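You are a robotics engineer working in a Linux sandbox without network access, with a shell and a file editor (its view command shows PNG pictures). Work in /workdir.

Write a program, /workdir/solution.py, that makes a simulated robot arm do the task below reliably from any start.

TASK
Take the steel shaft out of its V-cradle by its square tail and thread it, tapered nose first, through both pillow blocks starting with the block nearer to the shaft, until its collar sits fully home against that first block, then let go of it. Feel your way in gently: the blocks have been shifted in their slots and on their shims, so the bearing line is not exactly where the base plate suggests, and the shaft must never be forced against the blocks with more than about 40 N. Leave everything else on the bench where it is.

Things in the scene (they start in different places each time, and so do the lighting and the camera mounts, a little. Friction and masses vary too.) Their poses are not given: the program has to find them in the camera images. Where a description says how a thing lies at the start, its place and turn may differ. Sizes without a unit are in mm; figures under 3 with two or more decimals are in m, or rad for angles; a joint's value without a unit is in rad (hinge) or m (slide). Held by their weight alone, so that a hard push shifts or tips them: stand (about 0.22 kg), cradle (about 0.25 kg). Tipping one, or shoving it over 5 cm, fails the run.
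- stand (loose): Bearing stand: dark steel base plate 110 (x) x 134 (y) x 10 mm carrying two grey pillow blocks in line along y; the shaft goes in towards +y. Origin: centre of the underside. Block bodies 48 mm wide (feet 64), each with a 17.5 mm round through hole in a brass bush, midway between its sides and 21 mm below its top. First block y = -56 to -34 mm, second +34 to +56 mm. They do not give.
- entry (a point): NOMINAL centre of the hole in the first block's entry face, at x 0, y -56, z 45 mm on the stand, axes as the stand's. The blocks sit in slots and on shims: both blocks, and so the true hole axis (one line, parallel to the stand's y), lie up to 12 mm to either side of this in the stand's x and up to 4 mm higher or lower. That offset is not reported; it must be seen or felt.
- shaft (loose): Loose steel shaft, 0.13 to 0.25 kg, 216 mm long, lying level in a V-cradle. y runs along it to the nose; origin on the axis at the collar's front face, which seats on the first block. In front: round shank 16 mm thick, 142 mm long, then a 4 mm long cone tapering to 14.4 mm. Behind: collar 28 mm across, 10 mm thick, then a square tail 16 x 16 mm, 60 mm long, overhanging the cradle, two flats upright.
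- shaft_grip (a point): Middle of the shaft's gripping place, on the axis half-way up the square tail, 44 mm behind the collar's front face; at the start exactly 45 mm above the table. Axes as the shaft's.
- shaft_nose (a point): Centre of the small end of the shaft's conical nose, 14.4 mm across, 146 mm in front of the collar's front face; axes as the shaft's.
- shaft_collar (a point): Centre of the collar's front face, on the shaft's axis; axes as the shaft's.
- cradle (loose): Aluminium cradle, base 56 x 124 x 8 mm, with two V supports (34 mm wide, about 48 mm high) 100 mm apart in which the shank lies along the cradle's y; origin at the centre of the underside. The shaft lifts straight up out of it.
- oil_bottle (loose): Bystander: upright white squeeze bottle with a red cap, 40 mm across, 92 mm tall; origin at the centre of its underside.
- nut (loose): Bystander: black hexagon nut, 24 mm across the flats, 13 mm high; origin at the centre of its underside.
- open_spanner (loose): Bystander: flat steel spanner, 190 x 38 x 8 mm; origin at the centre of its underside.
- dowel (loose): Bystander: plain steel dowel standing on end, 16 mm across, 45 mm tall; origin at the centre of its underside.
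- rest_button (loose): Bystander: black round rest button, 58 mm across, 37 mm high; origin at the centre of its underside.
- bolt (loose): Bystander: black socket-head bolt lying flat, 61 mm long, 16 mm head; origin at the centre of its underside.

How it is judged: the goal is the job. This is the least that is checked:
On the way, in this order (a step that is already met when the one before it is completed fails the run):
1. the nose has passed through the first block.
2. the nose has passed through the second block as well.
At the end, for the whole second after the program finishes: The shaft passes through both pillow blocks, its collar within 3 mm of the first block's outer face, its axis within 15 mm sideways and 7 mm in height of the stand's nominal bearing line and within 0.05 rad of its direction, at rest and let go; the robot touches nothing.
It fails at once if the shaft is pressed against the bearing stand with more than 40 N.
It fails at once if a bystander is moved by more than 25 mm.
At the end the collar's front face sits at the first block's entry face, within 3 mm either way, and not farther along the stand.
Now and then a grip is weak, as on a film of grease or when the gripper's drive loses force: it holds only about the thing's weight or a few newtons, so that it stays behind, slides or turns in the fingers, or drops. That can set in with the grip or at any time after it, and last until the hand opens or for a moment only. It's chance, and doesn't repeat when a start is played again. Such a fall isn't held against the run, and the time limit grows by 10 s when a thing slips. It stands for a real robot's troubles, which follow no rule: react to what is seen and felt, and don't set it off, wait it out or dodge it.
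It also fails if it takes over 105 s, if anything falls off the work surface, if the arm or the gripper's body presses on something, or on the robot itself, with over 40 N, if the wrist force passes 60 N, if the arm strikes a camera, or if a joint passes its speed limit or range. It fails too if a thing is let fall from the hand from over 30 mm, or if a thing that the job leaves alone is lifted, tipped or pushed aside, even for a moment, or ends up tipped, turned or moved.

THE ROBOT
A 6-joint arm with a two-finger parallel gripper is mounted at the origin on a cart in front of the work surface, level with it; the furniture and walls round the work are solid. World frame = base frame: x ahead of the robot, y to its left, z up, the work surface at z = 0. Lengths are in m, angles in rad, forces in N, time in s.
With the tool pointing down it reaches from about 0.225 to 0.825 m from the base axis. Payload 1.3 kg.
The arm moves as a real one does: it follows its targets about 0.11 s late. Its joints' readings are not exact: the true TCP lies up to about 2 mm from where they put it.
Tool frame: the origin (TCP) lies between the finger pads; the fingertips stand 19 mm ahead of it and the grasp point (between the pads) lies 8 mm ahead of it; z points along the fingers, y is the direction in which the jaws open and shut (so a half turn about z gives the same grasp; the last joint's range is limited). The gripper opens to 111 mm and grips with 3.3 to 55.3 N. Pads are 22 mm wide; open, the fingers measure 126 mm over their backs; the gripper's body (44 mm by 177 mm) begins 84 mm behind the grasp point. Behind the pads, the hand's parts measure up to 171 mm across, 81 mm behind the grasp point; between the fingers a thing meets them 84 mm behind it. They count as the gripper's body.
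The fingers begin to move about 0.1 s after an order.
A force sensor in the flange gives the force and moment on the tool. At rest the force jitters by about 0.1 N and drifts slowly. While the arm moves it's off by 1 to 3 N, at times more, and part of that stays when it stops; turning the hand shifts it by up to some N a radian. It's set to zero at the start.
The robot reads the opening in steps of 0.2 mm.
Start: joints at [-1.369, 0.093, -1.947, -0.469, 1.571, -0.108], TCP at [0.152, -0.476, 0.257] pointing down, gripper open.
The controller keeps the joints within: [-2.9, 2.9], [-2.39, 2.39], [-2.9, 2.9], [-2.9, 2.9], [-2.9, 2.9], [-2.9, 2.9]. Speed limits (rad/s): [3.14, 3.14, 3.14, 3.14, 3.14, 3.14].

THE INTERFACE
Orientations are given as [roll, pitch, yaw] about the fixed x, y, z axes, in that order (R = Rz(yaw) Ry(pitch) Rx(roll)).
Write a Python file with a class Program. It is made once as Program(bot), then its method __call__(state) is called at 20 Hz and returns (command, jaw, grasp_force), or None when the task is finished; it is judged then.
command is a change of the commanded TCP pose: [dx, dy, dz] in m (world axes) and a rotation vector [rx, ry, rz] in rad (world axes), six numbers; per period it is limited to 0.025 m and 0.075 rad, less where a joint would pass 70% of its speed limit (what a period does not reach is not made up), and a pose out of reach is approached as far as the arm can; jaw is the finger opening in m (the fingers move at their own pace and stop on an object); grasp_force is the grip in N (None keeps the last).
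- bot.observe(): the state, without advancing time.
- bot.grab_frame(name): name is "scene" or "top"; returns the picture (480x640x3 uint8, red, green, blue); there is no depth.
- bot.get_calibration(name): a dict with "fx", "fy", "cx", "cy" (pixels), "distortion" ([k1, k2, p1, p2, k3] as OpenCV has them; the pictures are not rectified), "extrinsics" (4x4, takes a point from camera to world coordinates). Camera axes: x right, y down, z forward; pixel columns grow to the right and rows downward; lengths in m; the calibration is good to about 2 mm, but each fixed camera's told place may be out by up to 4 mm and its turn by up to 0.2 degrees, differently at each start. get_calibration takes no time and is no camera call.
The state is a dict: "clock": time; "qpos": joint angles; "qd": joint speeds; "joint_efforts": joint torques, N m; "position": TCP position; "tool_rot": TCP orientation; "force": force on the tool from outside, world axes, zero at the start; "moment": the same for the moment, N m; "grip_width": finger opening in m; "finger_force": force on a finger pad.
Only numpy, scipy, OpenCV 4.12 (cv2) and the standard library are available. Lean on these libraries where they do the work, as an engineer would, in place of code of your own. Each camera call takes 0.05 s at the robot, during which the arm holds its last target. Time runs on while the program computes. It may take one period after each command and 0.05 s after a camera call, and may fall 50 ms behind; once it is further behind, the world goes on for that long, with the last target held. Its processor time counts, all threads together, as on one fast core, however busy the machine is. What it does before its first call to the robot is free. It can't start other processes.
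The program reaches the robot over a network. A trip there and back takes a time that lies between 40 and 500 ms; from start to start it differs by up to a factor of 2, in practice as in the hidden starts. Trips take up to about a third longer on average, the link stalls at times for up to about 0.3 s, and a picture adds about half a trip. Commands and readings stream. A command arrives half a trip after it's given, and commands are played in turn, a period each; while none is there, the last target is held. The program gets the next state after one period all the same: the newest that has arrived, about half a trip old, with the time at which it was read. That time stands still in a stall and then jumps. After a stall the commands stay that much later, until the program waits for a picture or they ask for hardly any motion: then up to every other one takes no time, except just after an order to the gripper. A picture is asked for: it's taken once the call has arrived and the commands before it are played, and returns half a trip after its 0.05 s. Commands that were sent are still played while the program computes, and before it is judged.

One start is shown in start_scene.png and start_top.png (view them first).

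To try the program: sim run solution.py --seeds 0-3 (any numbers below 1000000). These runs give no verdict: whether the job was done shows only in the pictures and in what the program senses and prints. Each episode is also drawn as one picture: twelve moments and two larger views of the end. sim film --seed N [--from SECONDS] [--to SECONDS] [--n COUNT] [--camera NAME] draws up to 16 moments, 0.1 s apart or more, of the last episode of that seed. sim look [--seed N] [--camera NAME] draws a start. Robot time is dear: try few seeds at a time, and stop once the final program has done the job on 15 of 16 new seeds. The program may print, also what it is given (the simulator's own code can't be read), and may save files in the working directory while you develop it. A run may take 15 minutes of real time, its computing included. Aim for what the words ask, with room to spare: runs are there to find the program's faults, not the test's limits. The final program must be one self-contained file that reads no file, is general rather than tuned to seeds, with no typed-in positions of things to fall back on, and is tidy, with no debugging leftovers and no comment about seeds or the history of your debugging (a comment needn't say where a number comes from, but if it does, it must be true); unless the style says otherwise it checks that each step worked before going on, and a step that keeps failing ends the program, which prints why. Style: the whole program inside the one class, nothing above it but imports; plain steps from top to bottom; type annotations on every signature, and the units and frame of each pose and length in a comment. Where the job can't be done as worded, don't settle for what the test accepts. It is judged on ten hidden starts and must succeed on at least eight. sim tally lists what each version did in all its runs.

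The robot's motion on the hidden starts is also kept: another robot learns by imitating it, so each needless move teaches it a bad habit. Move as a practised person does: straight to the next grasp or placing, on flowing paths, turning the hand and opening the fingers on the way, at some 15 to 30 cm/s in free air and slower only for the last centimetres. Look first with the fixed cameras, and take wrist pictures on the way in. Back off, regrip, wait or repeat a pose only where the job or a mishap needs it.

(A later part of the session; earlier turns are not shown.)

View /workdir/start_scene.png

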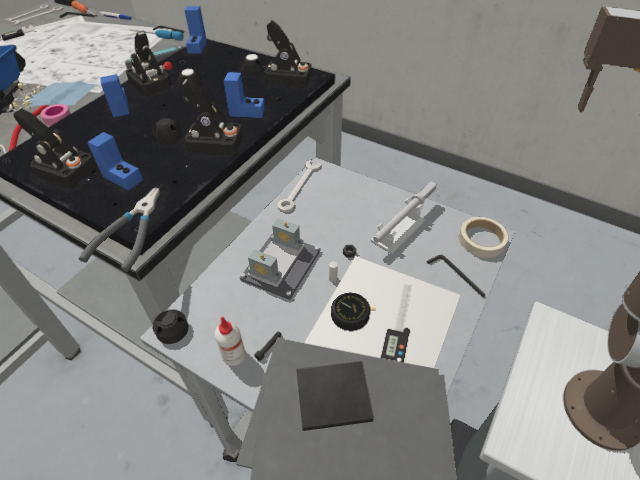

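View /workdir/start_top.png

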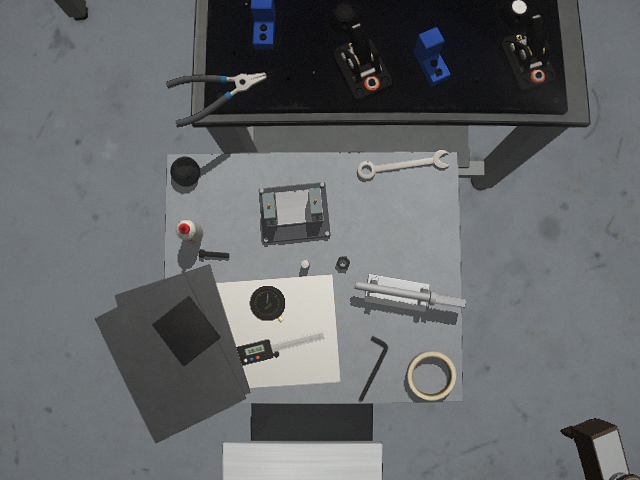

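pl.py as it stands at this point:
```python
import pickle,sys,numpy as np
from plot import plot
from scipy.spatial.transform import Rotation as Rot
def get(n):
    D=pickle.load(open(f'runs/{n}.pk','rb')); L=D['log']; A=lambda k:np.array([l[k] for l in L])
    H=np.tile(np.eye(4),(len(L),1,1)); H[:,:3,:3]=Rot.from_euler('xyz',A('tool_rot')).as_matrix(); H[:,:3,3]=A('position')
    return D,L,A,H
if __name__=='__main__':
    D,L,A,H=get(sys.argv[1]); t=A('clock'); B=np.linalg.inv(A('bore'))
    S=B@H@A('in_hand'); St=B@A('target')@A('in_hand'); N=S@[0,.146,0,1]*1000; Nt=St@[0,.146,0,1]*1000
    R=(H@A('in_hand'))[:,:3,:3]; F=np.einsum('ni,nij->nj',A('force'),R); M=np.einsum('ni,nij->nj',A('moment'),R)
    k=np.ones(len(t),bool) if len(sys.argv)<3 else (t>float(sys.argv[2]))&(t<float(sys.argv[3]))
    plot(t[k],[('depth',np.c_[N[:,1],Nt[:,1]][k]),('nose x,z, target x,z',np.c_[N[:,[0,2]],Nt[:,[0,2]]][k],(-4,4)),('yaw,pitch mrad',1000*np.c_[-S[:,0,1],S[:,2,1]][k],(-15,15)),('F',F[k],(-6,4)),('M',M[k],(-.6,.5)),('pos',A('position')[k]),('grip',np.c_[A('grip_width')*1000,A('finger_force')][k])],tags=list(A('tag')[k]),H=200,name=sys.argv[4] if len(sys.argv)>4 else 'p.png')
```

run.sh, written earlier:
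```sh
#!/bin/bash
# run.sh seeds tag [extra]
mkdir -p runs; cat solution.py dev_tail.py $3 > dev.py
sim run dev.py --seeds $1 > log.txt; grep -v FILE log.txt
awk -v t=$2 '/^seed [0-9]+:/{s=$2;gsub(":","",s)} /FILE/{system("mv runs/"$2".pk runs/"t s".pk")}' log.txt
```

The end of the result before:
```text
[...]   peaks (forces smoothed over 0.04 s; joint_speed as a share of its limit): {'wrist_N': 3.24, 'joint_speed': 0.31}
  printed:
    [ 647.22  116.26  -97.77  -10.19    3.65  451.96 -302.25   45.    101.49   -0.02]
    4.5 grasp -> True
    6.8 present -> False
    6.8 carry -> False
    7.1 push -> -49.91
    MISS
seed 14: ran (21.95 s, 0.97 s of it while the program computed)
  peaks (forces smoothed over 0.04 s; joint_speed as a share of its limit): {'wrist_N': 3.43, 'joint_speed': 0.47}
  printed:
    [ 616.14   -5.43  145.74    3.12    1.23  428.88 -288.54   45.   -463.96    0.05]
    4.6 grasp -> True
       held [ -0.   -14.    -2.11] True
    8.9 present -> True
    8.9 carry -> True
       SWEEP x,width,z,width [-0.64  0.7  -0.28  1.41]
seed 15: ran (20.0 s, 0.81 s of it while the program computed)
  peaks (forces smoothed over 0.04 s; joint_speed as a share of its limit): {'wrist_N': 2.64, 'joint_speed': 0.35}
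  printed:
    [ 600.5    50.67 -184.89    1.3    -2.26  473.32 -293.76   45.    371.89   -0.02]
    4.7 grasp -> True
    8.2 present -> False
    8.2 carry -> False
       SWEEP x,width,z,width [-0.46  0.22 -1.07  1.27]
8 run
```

```bash
cd /workdir; python3 pl.py c13 4 8 p.png;  python3 pl.py c15 4 12 p2.png; python3 pl.py c9 7 23 p3.png; python3 -c "
import cv2,numpy as np
a,b=cv2.imread('p.png'),cv2.imread('p2.png'); cv2.imwrite('p.png',np.vstack([a[600:],b[600:]]))"
```

View /workdir/p.png

View /workdir/p3.png

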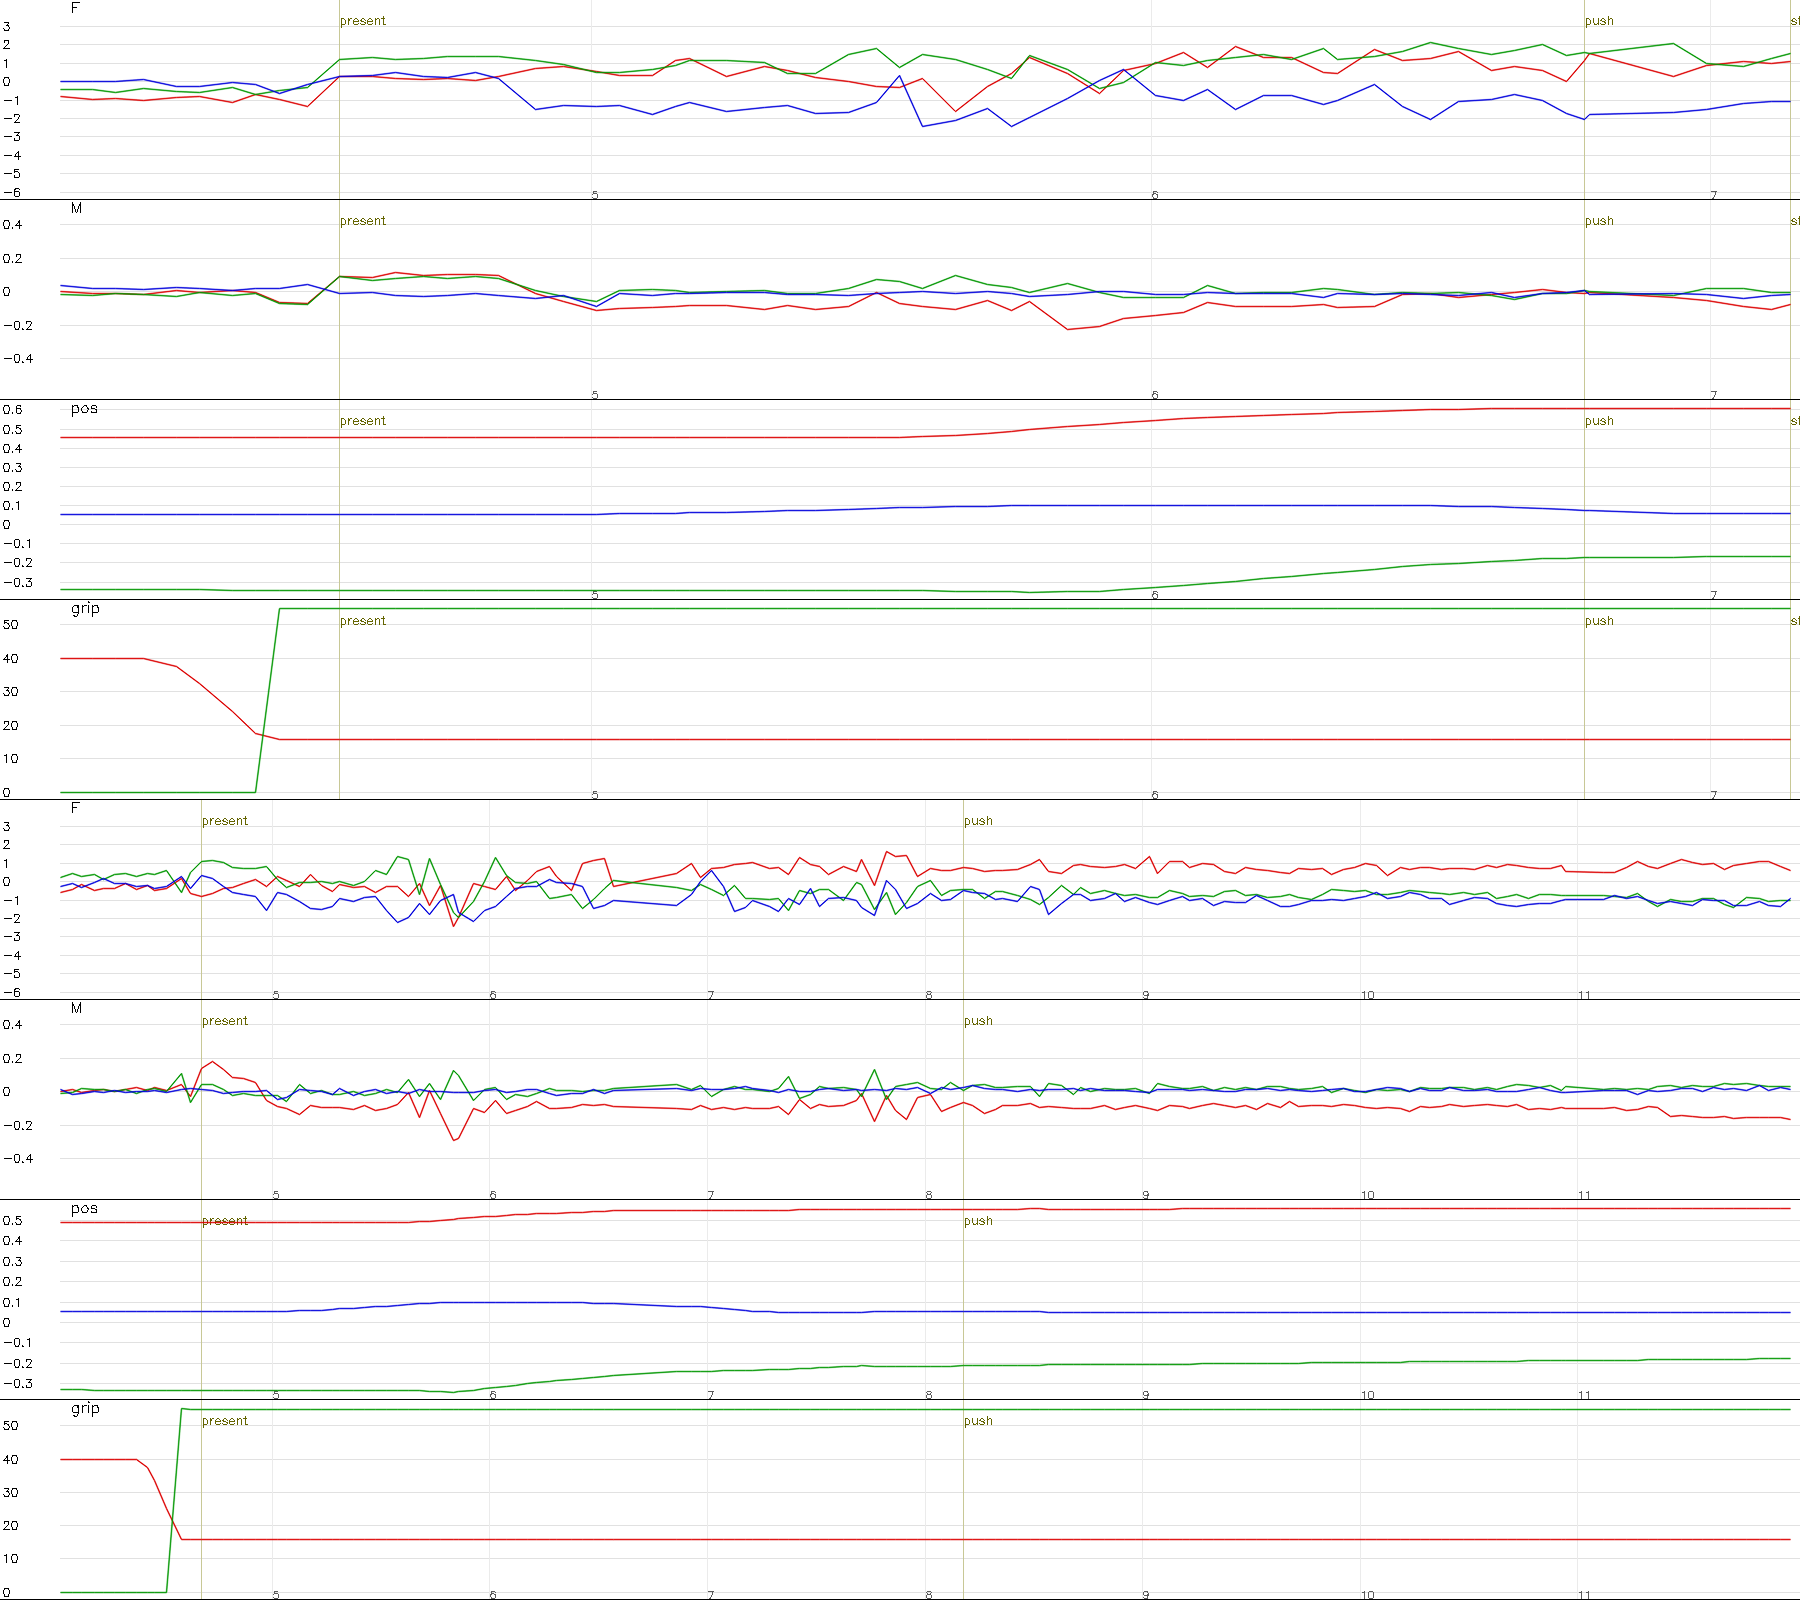

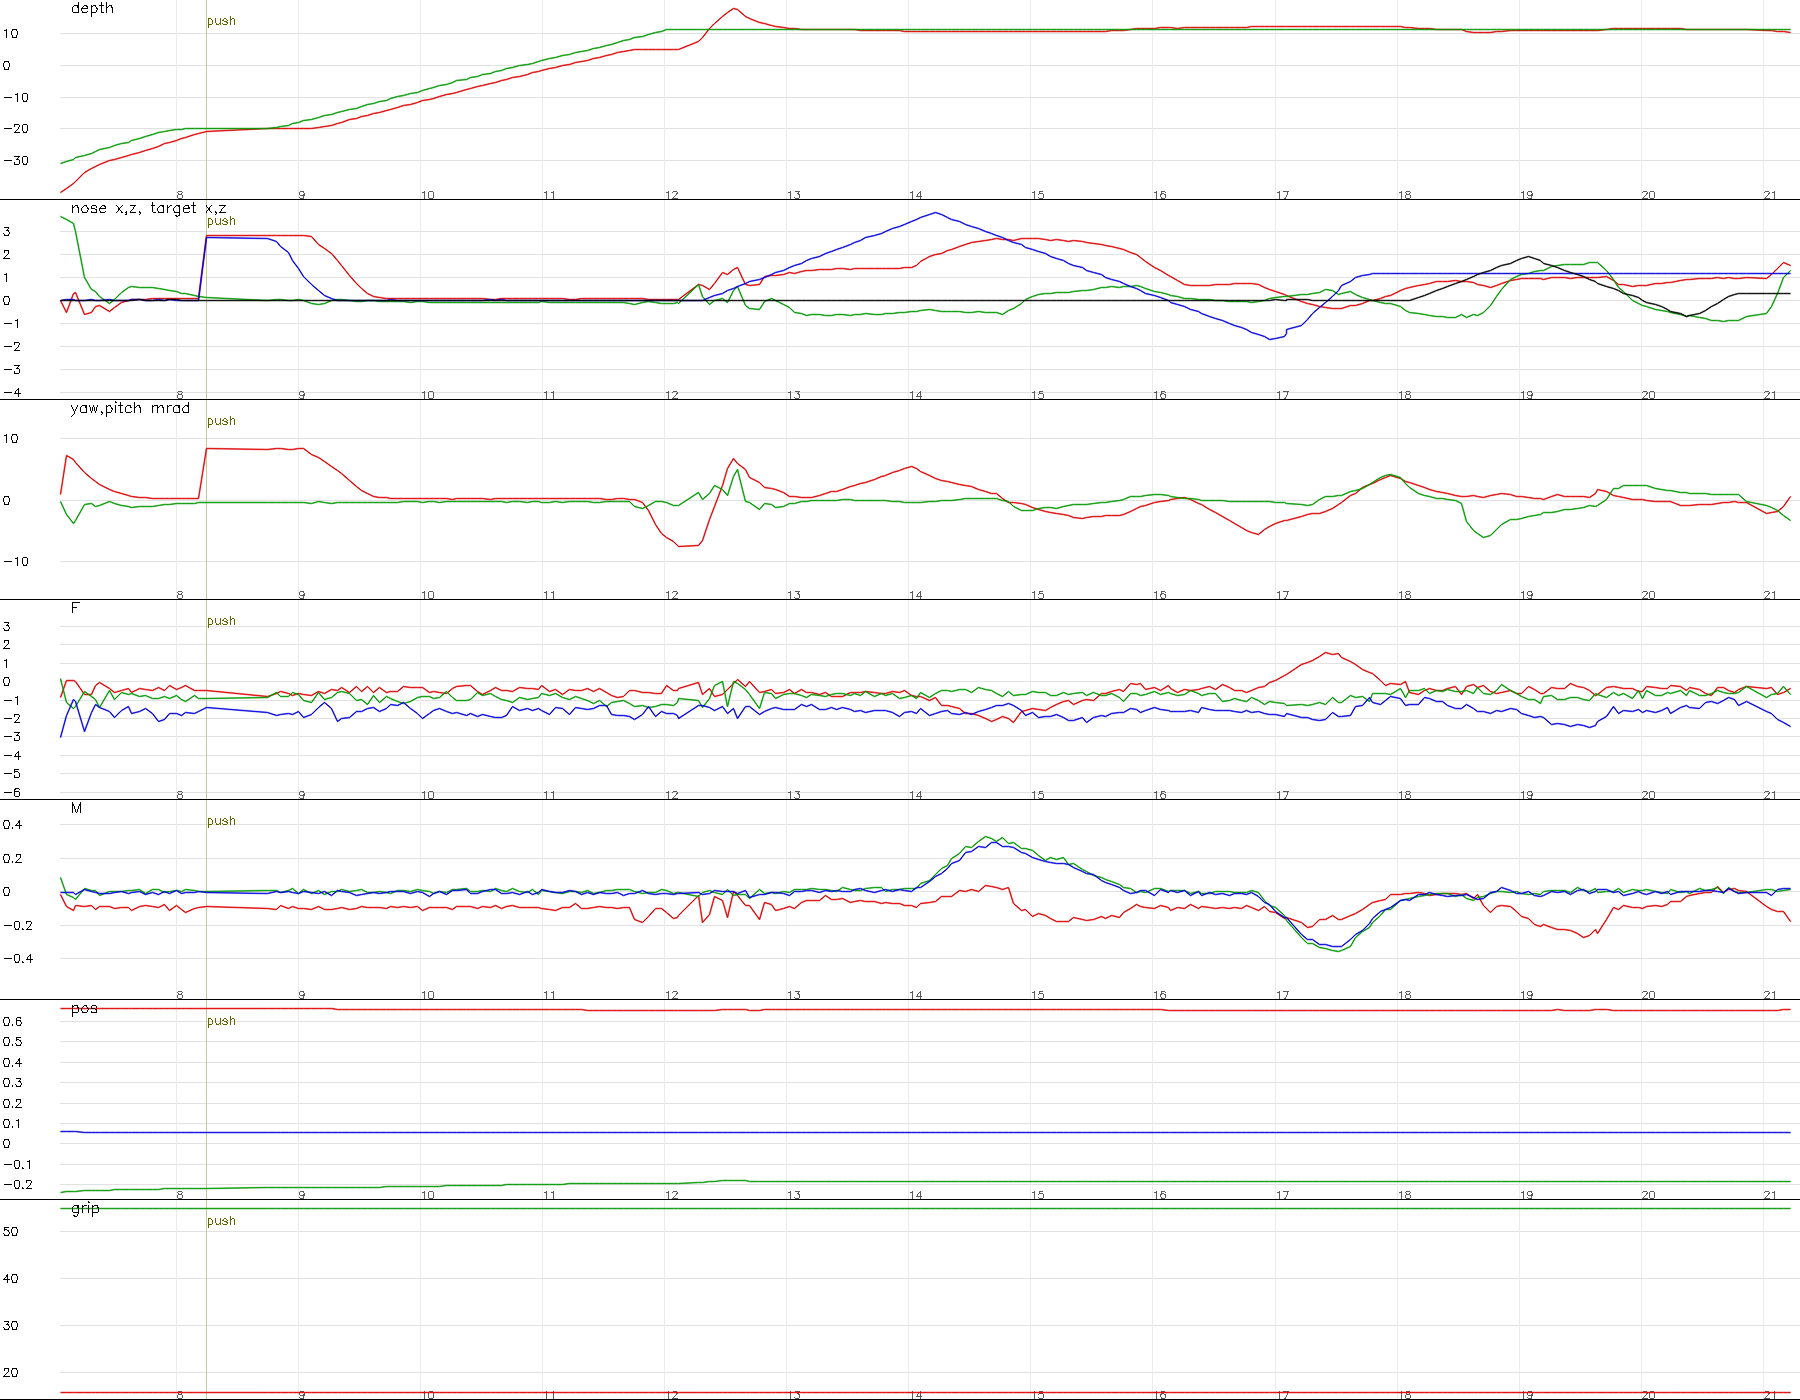

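```bash
cd /workdir && cat -n solution.py | sed -n 1,400p
```

```bash
cd /workdir && cat -n solution.py | sed -n 400,800p
```

```bash
cd /workdir && cat run.sh dev_tail.py dev_cal.py pl.py ed.py; ls runs; sim tally
```

```text
     1	from collections import deque
     2	from collections.abc import Callable, Generator
     3	from typing import Any
     4	
     5	import cv2
     6	import numpy as np
     7	from scipy.interpolate import BSpline
     8	from scipy.spatial.transform import Rotation
     9	
    10	
    11	class Program:
    12	    """Takes the shaft from its cradle and threads it through both pillow blocks.
    13	
    14	    Lengths are in m, angles in rad, forces in N and times in s, unless a comment says otherwise.
    15	    A pose is a 4x4 matrix that takes points from the frame it describes to the world frame.
    16	      shaft frame: origin at the centre of the collar's front face, y towards the nose, z up
    17	      bore frame:  origin at the centre of the first block's entry hole, y into the blocks, z up
    18	      depth:       y of the shaft's nose in the bore frame
    19	    """
    20	
    21	    Steps = Generator[tuple, None, Any]
    22	    Faces = list[tuple[str, np.ndarray]]
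    23	    Polygons = list[tuple[int, slice]]
    24	
    25	    PERIOD = 0.05
    26	
    27	    # The arm: start joints (rad), link lengths (m), its servos' dry friction as a following error (rad).
    28	    START_JOINTS = np.array([-1.3688, 0.0931, -1.9465, -0.4685, 1.5708, -0.1076])
    29	    BASE, UPPER_ARM, FOREARM, WRIST, SIDE_STEP, TOOL = 0.20605, 0.41059, 0.33732, 0.15819, 0.0537, 0.20485
    30	    FRICTION = np.array([0.0, 0.0068, 0.0053, 0.0023, 0.0, 0.0])
    31	    INTEGRAL_TIME = 0.3
    32	
    33	    # The shaft and the hand on it (m, shaft frame; N).
    34	    NOSE = 0.146
    35	    GRIP_POINT = np.array([0.0, -0.040, 0.0])
    36	    TCP_POINT = GRIP_POINT + [0.0, 0.0, 0.008]
    37	    DROOP = 0.003  # rad by which the shaft's weight turns it in the hand
    38	    JAW_OPEN = 0.040
    39	    FIRM_GRIP, LIGHT_GRIP = 55.0, 6.0
    40	
    41	    # Depths (m, bore frame): where the nose waits to be photographed, and the two blocks' entry faces.
    42	    HOVER = -0.020
    43	    GATES = (0.0, 0.090)
    44	    CARRY_HEIGHT = 0.088  # m, world z of the shaft's axis: clear of the cradle, the dowel and the blocks
    45	    # Where to try the nose next when it has met a block's face (m, x and z of the bore frame).
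    46	    SEARCH = 0.001 * np.array([(1.7, 0), (-1.7, 0), (0, 1.7), (0, -1.7), (3.2, 0), (-3.2, 0)])
    47	
    48	    # The estimate self.x (m and rad, world frame): each camera's error in place and turn (2 x 6);
    49	    # the stand's x, y, yaw and its blocks' sideways and upward shift (stand frame);
    50	    # the shaft's x, y, z, yaw and pitch.
    51	    CAMERAS = ("top", "scene")
    52	    STAND, SHAFT = slice(12, 17), slice(17, 22)
    53	    COARSE, FINE = (1.3, 5.0), (0.8, 2.2)  # band-pass widths, pixels
    54	    # How far a model fitted to each camera's picture may be off, pixels.
    55	    FIT_ERROR = {"stand": (0.06, 0.06), "cradled": (0.3, 0.3), "loose": (0.2, 0.3)}
    56	    STRIPS = 16  # facets round a cylinder
    57	    SMOOTH = 0.02
    58	    ROB = 8
    59	    dbg = None
    60	
    61	    def __init__(self, bot: Any) -> None:
    62	        self.bot = bot
    63	        self.state: dict = {}
    64	        self.wrenches: deque = deque(maxlen=20)  # latest force and moment readings (N, N m, world axes)
    65	        self.unloaded, self.free = np.zeros(6), np.zeros(6)  # the same with the hand empty, and holding the shaft clear
    66	        self.jaw, self.grip_force = self.JAW_OPEN, self.FIRM_GRIP
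    67	        self.target = self.forward(self.START_JOINTS)  # TCP pose wanted, world frame
    68	        self.sent = self.target.copy()  # TCP pose commanded, with the lead for friction, world frame
    69	        self.joints: deque = deque([self.START_JOINTS], maxlen=8)  # latest joint angles wanted, rad
    70	        self.sliding, self.lead, self.clock = np.zeros(6), np.zeros(6), 0.0
    71	        self.picked_at = self.target.copy()  # TCP pose of the last grasp, world frame
    72	        self.in_hand = np.eye(4)  # shaft pose in the tool frame
    73	        self.turned = False  # whether the shaft enters at the +y end of the stand as fitted
    74	        self.calibration = {name: bot.get_calibration(name) for name in self.CAMERAS}
    75	        self.frames: dict[str, np.ndarray] = {}
    76	        self.x = np.zeros(22)
    77	        self.cov = np.diag(np.square(2 * ([0.0025] * 3 + [0.0018] * 3) + [0.05, 0.05, 0.04, 0.003, 0.003] + [0.05] * 5))
    78	        self.steps = self.job()
    79	
    80	    def __call__(self, state: dict) -> tuple | None:
    81	        self.state = state
    82	        self.wrenches.append(np.r_[state["force"], state["moment"]])
    83	        try:
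    84	            return next(self.steps, None)
    85	        except RuntimeError as reason:
    86	            print(f"Stopped: {reason}")
    87	            return None
    88	
    89	    # ------------------------------------------------------------------ the job
    90	
    91	    def job(self) -> Steps:
    92	        self.look(*self.CAMERAS)
    93	        self.find_stand()
    94	        self.find_cradled_shaft()
    95	        for _ in range(5):
    96	            held = yield from self.grasp()
    97	            if held and not self.in_bore():
    98	                held = yield from self.carry()
    99	            seated = held and (yield from self.thread())
   100	            if not seated and self.gripping() and not self.in_bore():
   101	                yield from self.set_down()
   102	            yield from self.let_go(far=not seated)
   103	            self.look(*self.CAMERAS)
   104	            self.follow_stand(shoved=not seated)
   105	            if seated and self.is_home():
   106	                return
   107	            print("The shaft is not home yet: finding it again.")
   108	            if seated:
   109	                yield from self.let_go(far=True)
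   110	                self.look(*self.CAMERAS)
   111	            self.find_loose_shaft()
   112	        raise RuntimeError("the shaft could not be brought home in five grasps")
   113	
   114	    def grasp(self) -> Steps:
   115	        """Comes down on the shaft's tail and grips it. Returns whether the tail is between the pads."""
   116	        shaft = self.body_pose("shaft", self.x)
   117	        goal = shaft @ self.frame(self.TCP_POINT, -np.pi / 2) @ np.diag([1.0, -1, -1, 1])
   118	        goal[2, 3] = max(goal[2, 3], 0.0235)  # m, world z: keeps the fingertips off the bench
   119	        self.jaw, self.grip_force = self.JAW_OPEN, self.FIRM_GRIP
   120	        above = [goal[:3, 3] + [0, 0, z] for z in (0.08, 0.04)]
   121	        if not (yield from self.glide(above, goal, stop=lambda: self.wrench(3)[2] > 10)):
   122	            return False
   123	        yield from self.rest(0.15)
   124	        self.jaw, self.picked_at = 0.0, goal
   125	        for _ in range(40):
   126	            if self.state["grip_width"] > 0.03:
   127	                self.unloaded = self.wrench(5)
   128	            yield self.command(self.target)
   129	            if self.state["finger_force"] > 1 and self.gripping():
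   130	                break
   131	        yield from self.rest(0.1)
   132	        # The pads centre the tail and square it up; its height and pitch stay as they were.
   133	        seen = np.linalg.solve(self.hand(), shaft)
   134	        along = seen[:3, 1] * [1, 0, 1] / np.hypot(seen[0, 1], seen[2, 1])
   135	        self.in_hand[:3] = np.c_[[0, -1, 0], along, np.cross([0, -1, 0], along), seen[:3, 3] * [1, 0, 1]]
   136	        self.in_hand = self.pitched(self.in_hand, -self.DROOP)
   137	        self.free = self.unloaded - [0, 0, 1.9, 0, 0, 0]  # N, a shaft of middling weight
   138	        return self.gripping()
   139	
   140	    def carry(self) -> Steps:
   141	        """Lifts the shaft and brings its nose up to the first block. Returns whether it stayed in the hand."""
   142	        start, behind = self.target[:3, 3], self.hand_at(self.HOVER - 0.035)[:3, 3]  # m, world frame
   143	        side, ahead, _ = self.bore()[:3, :3].T
   144	        if abs((behind - start) @ side) < 0.03 and behind[2] - start[2] > 0.015:
   145	            via = [np.r_[start[:2], behind[2]]]
   146	        else:
   147	            lifted = start + [0, 0, max(self.CARRY_HEIGHT - (self.target @ self.in_hand)[2, 3], 0.025)]
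   148	            behind[2] = lifted[2]
   149	            across = lifted + 0.7 * (behind - lifted - max((behind - lifted) @ ahead, 0) * ahead)
   150	            via = [(start + lifted) / 2, lifted, across, behind]
   151	        since = []
   152	
   153	        def slipped() -> bool:
   154	            if since or self.state["position"][2] > start[2] + 0.005:
   155	                since.append(self.state["clock"])
   156	            return not self.gripping() or (len(since) > 4 and not self.loaded())
   157	
   158	        return (yield from self.present(via, 0.28, slipped))
   159	
   160	    def present(self, via: list[np.ndarray], speed: float, stop: Callable[[], bool] | None = None) -> Steps:
   161	        """Brings the nose up to the first block by the via points (m, world frame) and photographs it there.
   162	
   163	        It arrives creeping along the bore, so that the joints' play lies as it will on entering.
   164	        Returns whether the shaft is still held as it should be.
   165	        """
   166	        via = via + [self.hand_at(self.HOVER - back)[:3, 3] for back in (0.026, 0.010)]
   167	        if not (yield from self.glide(via, self.hand_at(self.HOVER), speed, careful=0.025, creep=0.010, turn=(0.25, 0.75), stop=stop)):
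   168	            return False
   169	        yield from self.rest(0.1)
   170	        return self.loaded() and self.measure_hold()
   171	
   172	    def thread(self) -> Steps:
   173	        """Feeds the shaft through both blocks, feeling for a hole that it misses. Returns whether the collar seated."""
   174	        aim = np.zeros(3)  # m, bore frame: how far the holes have been felt to lie from where they were seen
   175	        tilt = np.zeros(2)  # m, x and z of the bore frame: offset of the nose at the second block
   176	        misses = [0, 0]
   177	        while self.state["clock"] < 100:
   178	            speed = 0.015 if misses[1] or self.in_bore() else 0.035
   179	            reached = yield from self.push(aim, tilt, speed)
   180	            if not self.gripping():
   181	                return False
   182	            if reached > self.NOSE - 0.006:
   183	                return True
   184	            gate = int(reached > 0.03)
   185	            misses[gate] += 1
   186	            print(f"The nose was stopped {1000 * reached:.0f} mm in: trying again.")
   187	            if gate == 1 and misses[1] <= 4:
   188	                tilt = self.SEARCH[(2, 0, 1, 3)[misses[1] - 1]]
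   189	                yield from self.glide([], self.hand_at(reached - 0.012, aim, tilt), speed=0.03)
   190	                continue
   191	            yield from self.glide([], self.hand_at(self.HOVER, aim), speed=0.05)
   192	            yield from self.rest(0.5)
   193	            if gate == 1 or misses[0] > len(self.SEARCH) + 1 or not self.loaded():
   194	                return False
   195	            if misses[0] == 1:
   196	                if not (yield from self.feel_height()):
   197	                    return False
   198	                aim = np.zeros(3)
   199	            else:
   200	                aim = np.insert(self.SEARCH[misses[0] - 2], 1, 0)
   201	        raise RuntimeError("time ran out while feeling for the holes")
   202	
   203	    def push(self, aim: np.ndarray, tilt: np.ndarray, top_speed: float) -> Steps:
   204	        """Feeds the shaft along the bore until it is stopped, shifting aim (m, bore frame) away from side forces.
   205	
   206	        Returns the depth reached (m).
   207	        """
   208	        axes = self.bore()[:3, :3]
   209	        start, speed = self.target, 0.0
   210	        first = depth = reached = self.depth(start)
   211	        for tick in range(600):
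   212	            reached = self.depth(self.hand())
   213	            if reached < -0.005:
   214	                self.free = self.wrench(12)
   215	            side, resistance = (self.wrench(5) - self.free)[:3] @ axes, (self.free - self.wrench(3))[:3] @ axes[:, 1]
   216	            face = next((gate for gate in self.GATES if reached < gate + 0.003), self.NOSE)
   217	            stopped = resistance > (1.6 if reached > face - 0.005 else 3.0)
   218	            slipped = not self.gripping() or (reached < -0.003 and not self.loaded())
   219	            if stopped or slipped or depth > self.NOSE + 0.02:
   220	                break
   221	            if reached > 0.002:
   222	                aim += np.clip(0.001 * (side - np.clip(side, -0.6, 0.6)), -0.002, 0.002) * [1, 0, 1] * self.PERIOD
   223	            # The base joint coasts through its backlash on any but the gentlest braking, so speed changes slowly.
   224	            creep = 0.005 if face == self.NOSE else 0.009
   225	            limit = np.sqrt(creep ** 2 + 2 * 0.02 * max(face - 0.003 - depth, 0))
   226	            limit = min(limit, 0.010 if face == 0 or -side[1] > 1.2 else top_speed)
   227	            speed = min(limit, speed + 0.03 * self.PERIOD)
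   228	            depth += speed * self.PERIOD
   229	            begun = self.frame((depth - first) * axes[:, 1]) @ start
   230	            yield self.command(self.between(begun, self.hand_at(depth, aim, tilt), self.ease(tick / 12)))
   231	        # A short step back in the target takes the strain off the arm without drawing the shaft out.
   232	        halt = self.frame(min(reached - depth, 0) * axes[:, 1]) @ self.target
   233	        for back in [0.003] * 5 + [0.0] * 2:
   234	            yield self.command(self.frame(-back * axes[:, 1]) @ halt)
   235	        return reached
   236	
   237	    def feel_height(self) -> Steps:
   238	        """Lays the nose on top of the first block to learn its height. Returns whether the block was felt."""
   239	        side, depth, top = -0.013, 0.010, 0.029  # m, bore frame: nose beside the grease nipple, resting on the block
   240	        axes, free = self.bore()[:3, :3], self.wrench(8)
   241	
   242	        def place(y: float, z: float) -> np.ndarray:
   243	            return self.hand_at(y, np.array([side, 0, z]))
   244	
   245	        clear = yield from self.glide([place(self.HOVER, top + 0.012)[:3, 3]], place(depth, top + 0.012), speed=0.04,
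   246	                                      stop=lambda: (free - self.wrench(3))[:3] @ axes[:, 1] > 3)
   247	        yield from self.rest(0.5)
   248	        free, felt = self.wrench(5), False
   249	        for z in np.arange(top + 0.012, top - 0.010, -0.007 * self.PERIOD) if clear else []:
   250	            yield self.command(place(depth, z))
   251	            moment = (self.wrench(3) - free)[3:] @ axes[:, 0]
   252	            if felt := moment > 0.08:
   253	                # The wrist and the pads give about 1 mm at the nose for every 0.13 N m.
   254	                error = top - moment / 130 - self.nose(self.hand())[2]
   255	                # A small error is the cameras'; a larger one means that the shaft has turned in the fingers.
   256	                shift = np.clip(error, -0.001, 0.001)
   257	                turn = (error - shift) / (self.NOSE - self.GRIP_POINT[1])
   258	                self.in_hand = self.pitched(self.in_hand @ self.frame([0, 0, shift]), turn)
   259	                break
   260	        raised = self.target[:3, 3] + [0, 0, 0.012]  # m, world frame
   261	        away = [raised, raised - (self.depth(self.target) - self.HOVER + 0.02) * axes[:, 1]]
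   262	        return (yield from self.present(away, 0.1)) and felt
   263	
   264	    def set_down(self) -> Steps:
   265	        """Lowers a shaft that has slipped until it lies on something: back where it was taken from, if that is near."""
   266	        goal = self.target.copy()
   267	        if np.linalg.norm((goal - self.picked_at)[:2, 3]) < 0.04:
   268	            goal = self.picked_at.copy()
   269	        else:
   270	            goal[2, 3] = 0.0245  # m, world z of the TCP with the collar on the bench
   271	
   272	        def landed() -> bool:
   273	            if not self.loaded():
   274	                self.grip_force = self.LIGHT_GRIP  # the nose is down: let the tail turn in the fingers
   275	            return (self.wrench(3) - self.unloaded)[2] > 3.5
   276	
   277	        yield from self.glide([np.r_[goal[:2, 3], self.target[2, 3]]], goal, speed=0.03, turn=(0.0, 0.4), stop=landed)
   278	
   279	    def let_go(self, far: bool) -> Steps:
   280	        """Opens the hand and takes it up and back: just off the tail, or far out of the cameras' way."""
   281	        if self.jaw < self.JAW_OPEN:
   282	            self.jaw = self.JAW_OPEN
   283	            for _ in range(40):
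   284	                yield self.command(self.target)
   285	                if self.state["grip_width"] > 0.03:
   286	                    break
   287	            else:
   288	                raise RuntimeError("the gripper does not open")
   289	        up = self.target[:3, 3] + [0, 0, 0.06]  # m, world frame
   290	        if far:
   291	            yield from self.glide([up, up + [0, 0, 0.06]], self.forward(self.START_JOINTS), turn=(0.2, 0.9))
   292	        else:
   293	            yield from self.glide([up], self.frame([-0.02, 0, 0.08] - 0.09 * self.bore()[:3, 1]) @ self.target)
   294	
   295	    # ------------------------------------------------------------------ what the hand knows
   296	
   297	    def hand(self) -> np.ndarray:
   298	        """The measured TCP pose, world frame."""
   299	        pose = self.frame(self.state["position"])
   300	        pose[:3, :3] = Rotation.from_euler("xyz", self.state["tool_rot"]).as_matrix()
   301	        return pose
   302	
   303	    def wrench(self, count: int) -> np.ndarray:
   304	        """The median of the last readings of force (N) and moment (N m), world axes."""
   305	        return np.median(list(self.wrenches)[-count:], axis=0)
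   306	
   307	    def gripping(self) -> bool:
   308	        """Whether the fingers stand as wide as the tail, across its flats or its corners."""
   309	        return 0.013 < self.state["grip_width"] < 0.025
   310	
   311	    def loaded(self) -> bool:
   312	        """Whether the shaft overhangs the hand: the lightest one gives 0.09 N m, one resting on its nose gives none."""
   313	        return (self.unloaded - self.wrench(7))[3:] @ (self.target @ self.in_hand)[:3, 0] > 0.035
   314	
   315	    def in_bore(self) -> bool:
   316	        """Whether the held shaft's nose is inside the first block or beyond."""
   317	        x, y, z = self.nose(self.target)
   318	        return y > 0.004 and np.hypot(x, z) < 0.012
   319	
   320	    def bore(self) -> np.ndarray:
   321	        """The pose of the bore frame, world frame."""
   322	        entry = [self.x[15], 0.056 if self.turned else -0.056, 0.045 + self.x[16]]  # m, stand frame
   323	        return self.body_pose("stand", self.x) @ self.frame(entry, np.pi * self.turned)
   324	
   325	    def hand_at(self, depth: float, aim: Any = (0.0, 0.0, 0.0), tilt: Any = (0.0, 0.0)) -> np.ndarray:
   326	        """The TCP pose (world frame) that holds the shaft at a depth (m) on the bore's line.
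   327	
   328	        The line is shifted by aim (m, bore frame) and swung about the entry to pass the second block tilt (m, x and z) aside.
   329	        """
   330	        line = self.bore() @ self.frame(aim, -tilt[0] / self.GATES[1], tilt[1] / self.GATES[1])
   331	        return line @ self.frame([0, depth - self.NOSE, 0]) @ np.linalg.inv(self.in_hand)
   332	
   333	    def nose(self, hand: np.ndarray) -> np.ndarray:
   334	        """The held shaft's nose (m, bore frame) for a TCP pose in the world frame."""
   335	        return np.linalg.solve(self.bore(), hand @ self.in_hand @ [0, self.NOSE, 0, 1])[:3]
   336	
   337	    def depth(self, hand: np.ndarray) -> float:
   338	        """The held shaft's depth (m) for a TCP pose in the world frame."""
   339	        return self.nose(hand)[1]
   340	
   341	    def pitched(self, shaft: np.ndarray, angle: float) -> np.ndarray:
   342	        """A shaft pose (any frame) turned nose up about the grip by an angle (rad)."""
   343	        return shaft @ self.frame(self.GRIP_POINT, 0, angle) @ self.frame(-self.GRIP_POINT)
   344	
   345	    # ------------------------------------------------------------------ moving
   346	
   347	    def glide(self, via: list[np.ndarray], goal: np.ndarray, speed: float = 0.28, careful: float = 0.0, creep: float = 0.0,
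   348	              turn: tuple[float, float] = (0.0, 0.85), stop: Callable[[], bool] | None = None) -> Steps:
   349	        """Moves the TCP to a pose (world frame) on a curve shaped by the via points (m, world frame).
   350	
   351	        It goes slowly over the first careful metres, creeps over the last creep metres and turns over the given share of the way.
   352	        Returns False if stop() cut the move short.
   353	        """
   354	        start = self.target
   355	        points = np.array([start[:3, 3], *(via or [(start + goal)[:3, 3] / 2]), goal[:3, 3]])
   356	        curve = BSpline(np.r_[0, 0, np.linspace(0, 1, len(points) - 1), 1, 1], points, 2)(np.linspace(0, 1, 400))
   357	        arc = np.r_[0, np.cumsum(np.linalg.norm(np.diff(curve, axis=0), axis=1) + 1e-9)]
   358	        angle = Rotation.from_matrix(goal[:3, :3] @ start[:3, :3].T).magnitude()
   359	        speed = min(speed, 0.6 * arc[-1] * (turn[1] - turn[0]) / max(angle, 1e-3))
   360	        rising = np.minimum(1.2 * arc, 0.06 ** 2 + 1.2 * np.maximum(arc - careful, 0))
   361	        pace = np.sqrt(np.minimum(np.minimum(rising, 0.5 * (arc[-1] - arc)), speed ** 2))
   362	        if creep:
   363	            pace = np.minimum(pace, 0.012 + 3.5 * np.maximum(arc[-1] - creep - arc, 0))
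   364	        times = np.r_[0, np.cumsum(2 * np.diff(arc) / (pace[1:] + pace[:-1]))]
   365	        shares = np.interp(self.PERIOD * np.arange(-4, times[-1] / self.PERIOD + 6), times, arc / arc[-1])
   366	
   367	        def pose_at(share: float) -> np.ndarray:
   368	            pose = self.between(start, goal, self.ease((share - turn[0]) / (turn[1] - turn[0])))
   369	            pose[:3, 3] = [np.interp(share * arc[-1], arc, column) for column in curve.T]
   370	            return pose
   371	
   372	        done = step = 0.0
   373	        for share in np.convolve(shares, np.full(6, 1 / 6), "valid"):
   374	            if stop and stop():
   375	                for braking in (0.6, 0.3, 0.1):
   376	                    done += braking * step
   377	                    yield self.command(pose_at(done))
   378	                return False
   379	            done, step = share, share - done
   380	            yield self.command(pose_at(done))
   381	        return True
   382	
   383	    def rest(self, duration: float) -> Steps:
   384	        for _ in range(round(duration / self.PERIOD)):
   385	            yield self.command(self.target)
   386	
   387	    def command(self, pose: np.ndarray) -> tuple:
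   388	        """One period's order towards a TCP pose (world frame).
   389	
   390	        A joint that has to reverse sticks until its servo's integrator has crossed the friction band.
   391	        self.sliding follows where in that band (-1 to 1) each integrator stands, and the rest of the way
   392	        is given at once, as a lead that fades at the integrator's rate.
   393	        """
   394	        joints, measured = self.inverse(pose), self.state["qpos"]
   395	        error = np.clip(measured, np.min(self.joints, axis=0), np.max(self.joints, axis=0)) - measured
   396	        elapsed, self.clock = self.state["clock"] - self.clock, self.state["clock"]
   397	        drifted = np.clip(self.sliding + error * elapsed / (self.INTEGRAL_TIME * np.maximum(self.FRICTION, 1e-3)), -1, 1)
   398	        wanted = (joints - self.joints[-1]) / 1e-4 + (error - np.clip(error, -2e-4, 2e-4)) / 4e-3
   399	        self.sliding = np.clip(drifted + wanted, -1, 1)
   400	        self.lead = self.lead * np.exp(-self.PERIOD / self.INTEGRAL_TIME) + self.FRICTION * (self.sliding - drifted)
```

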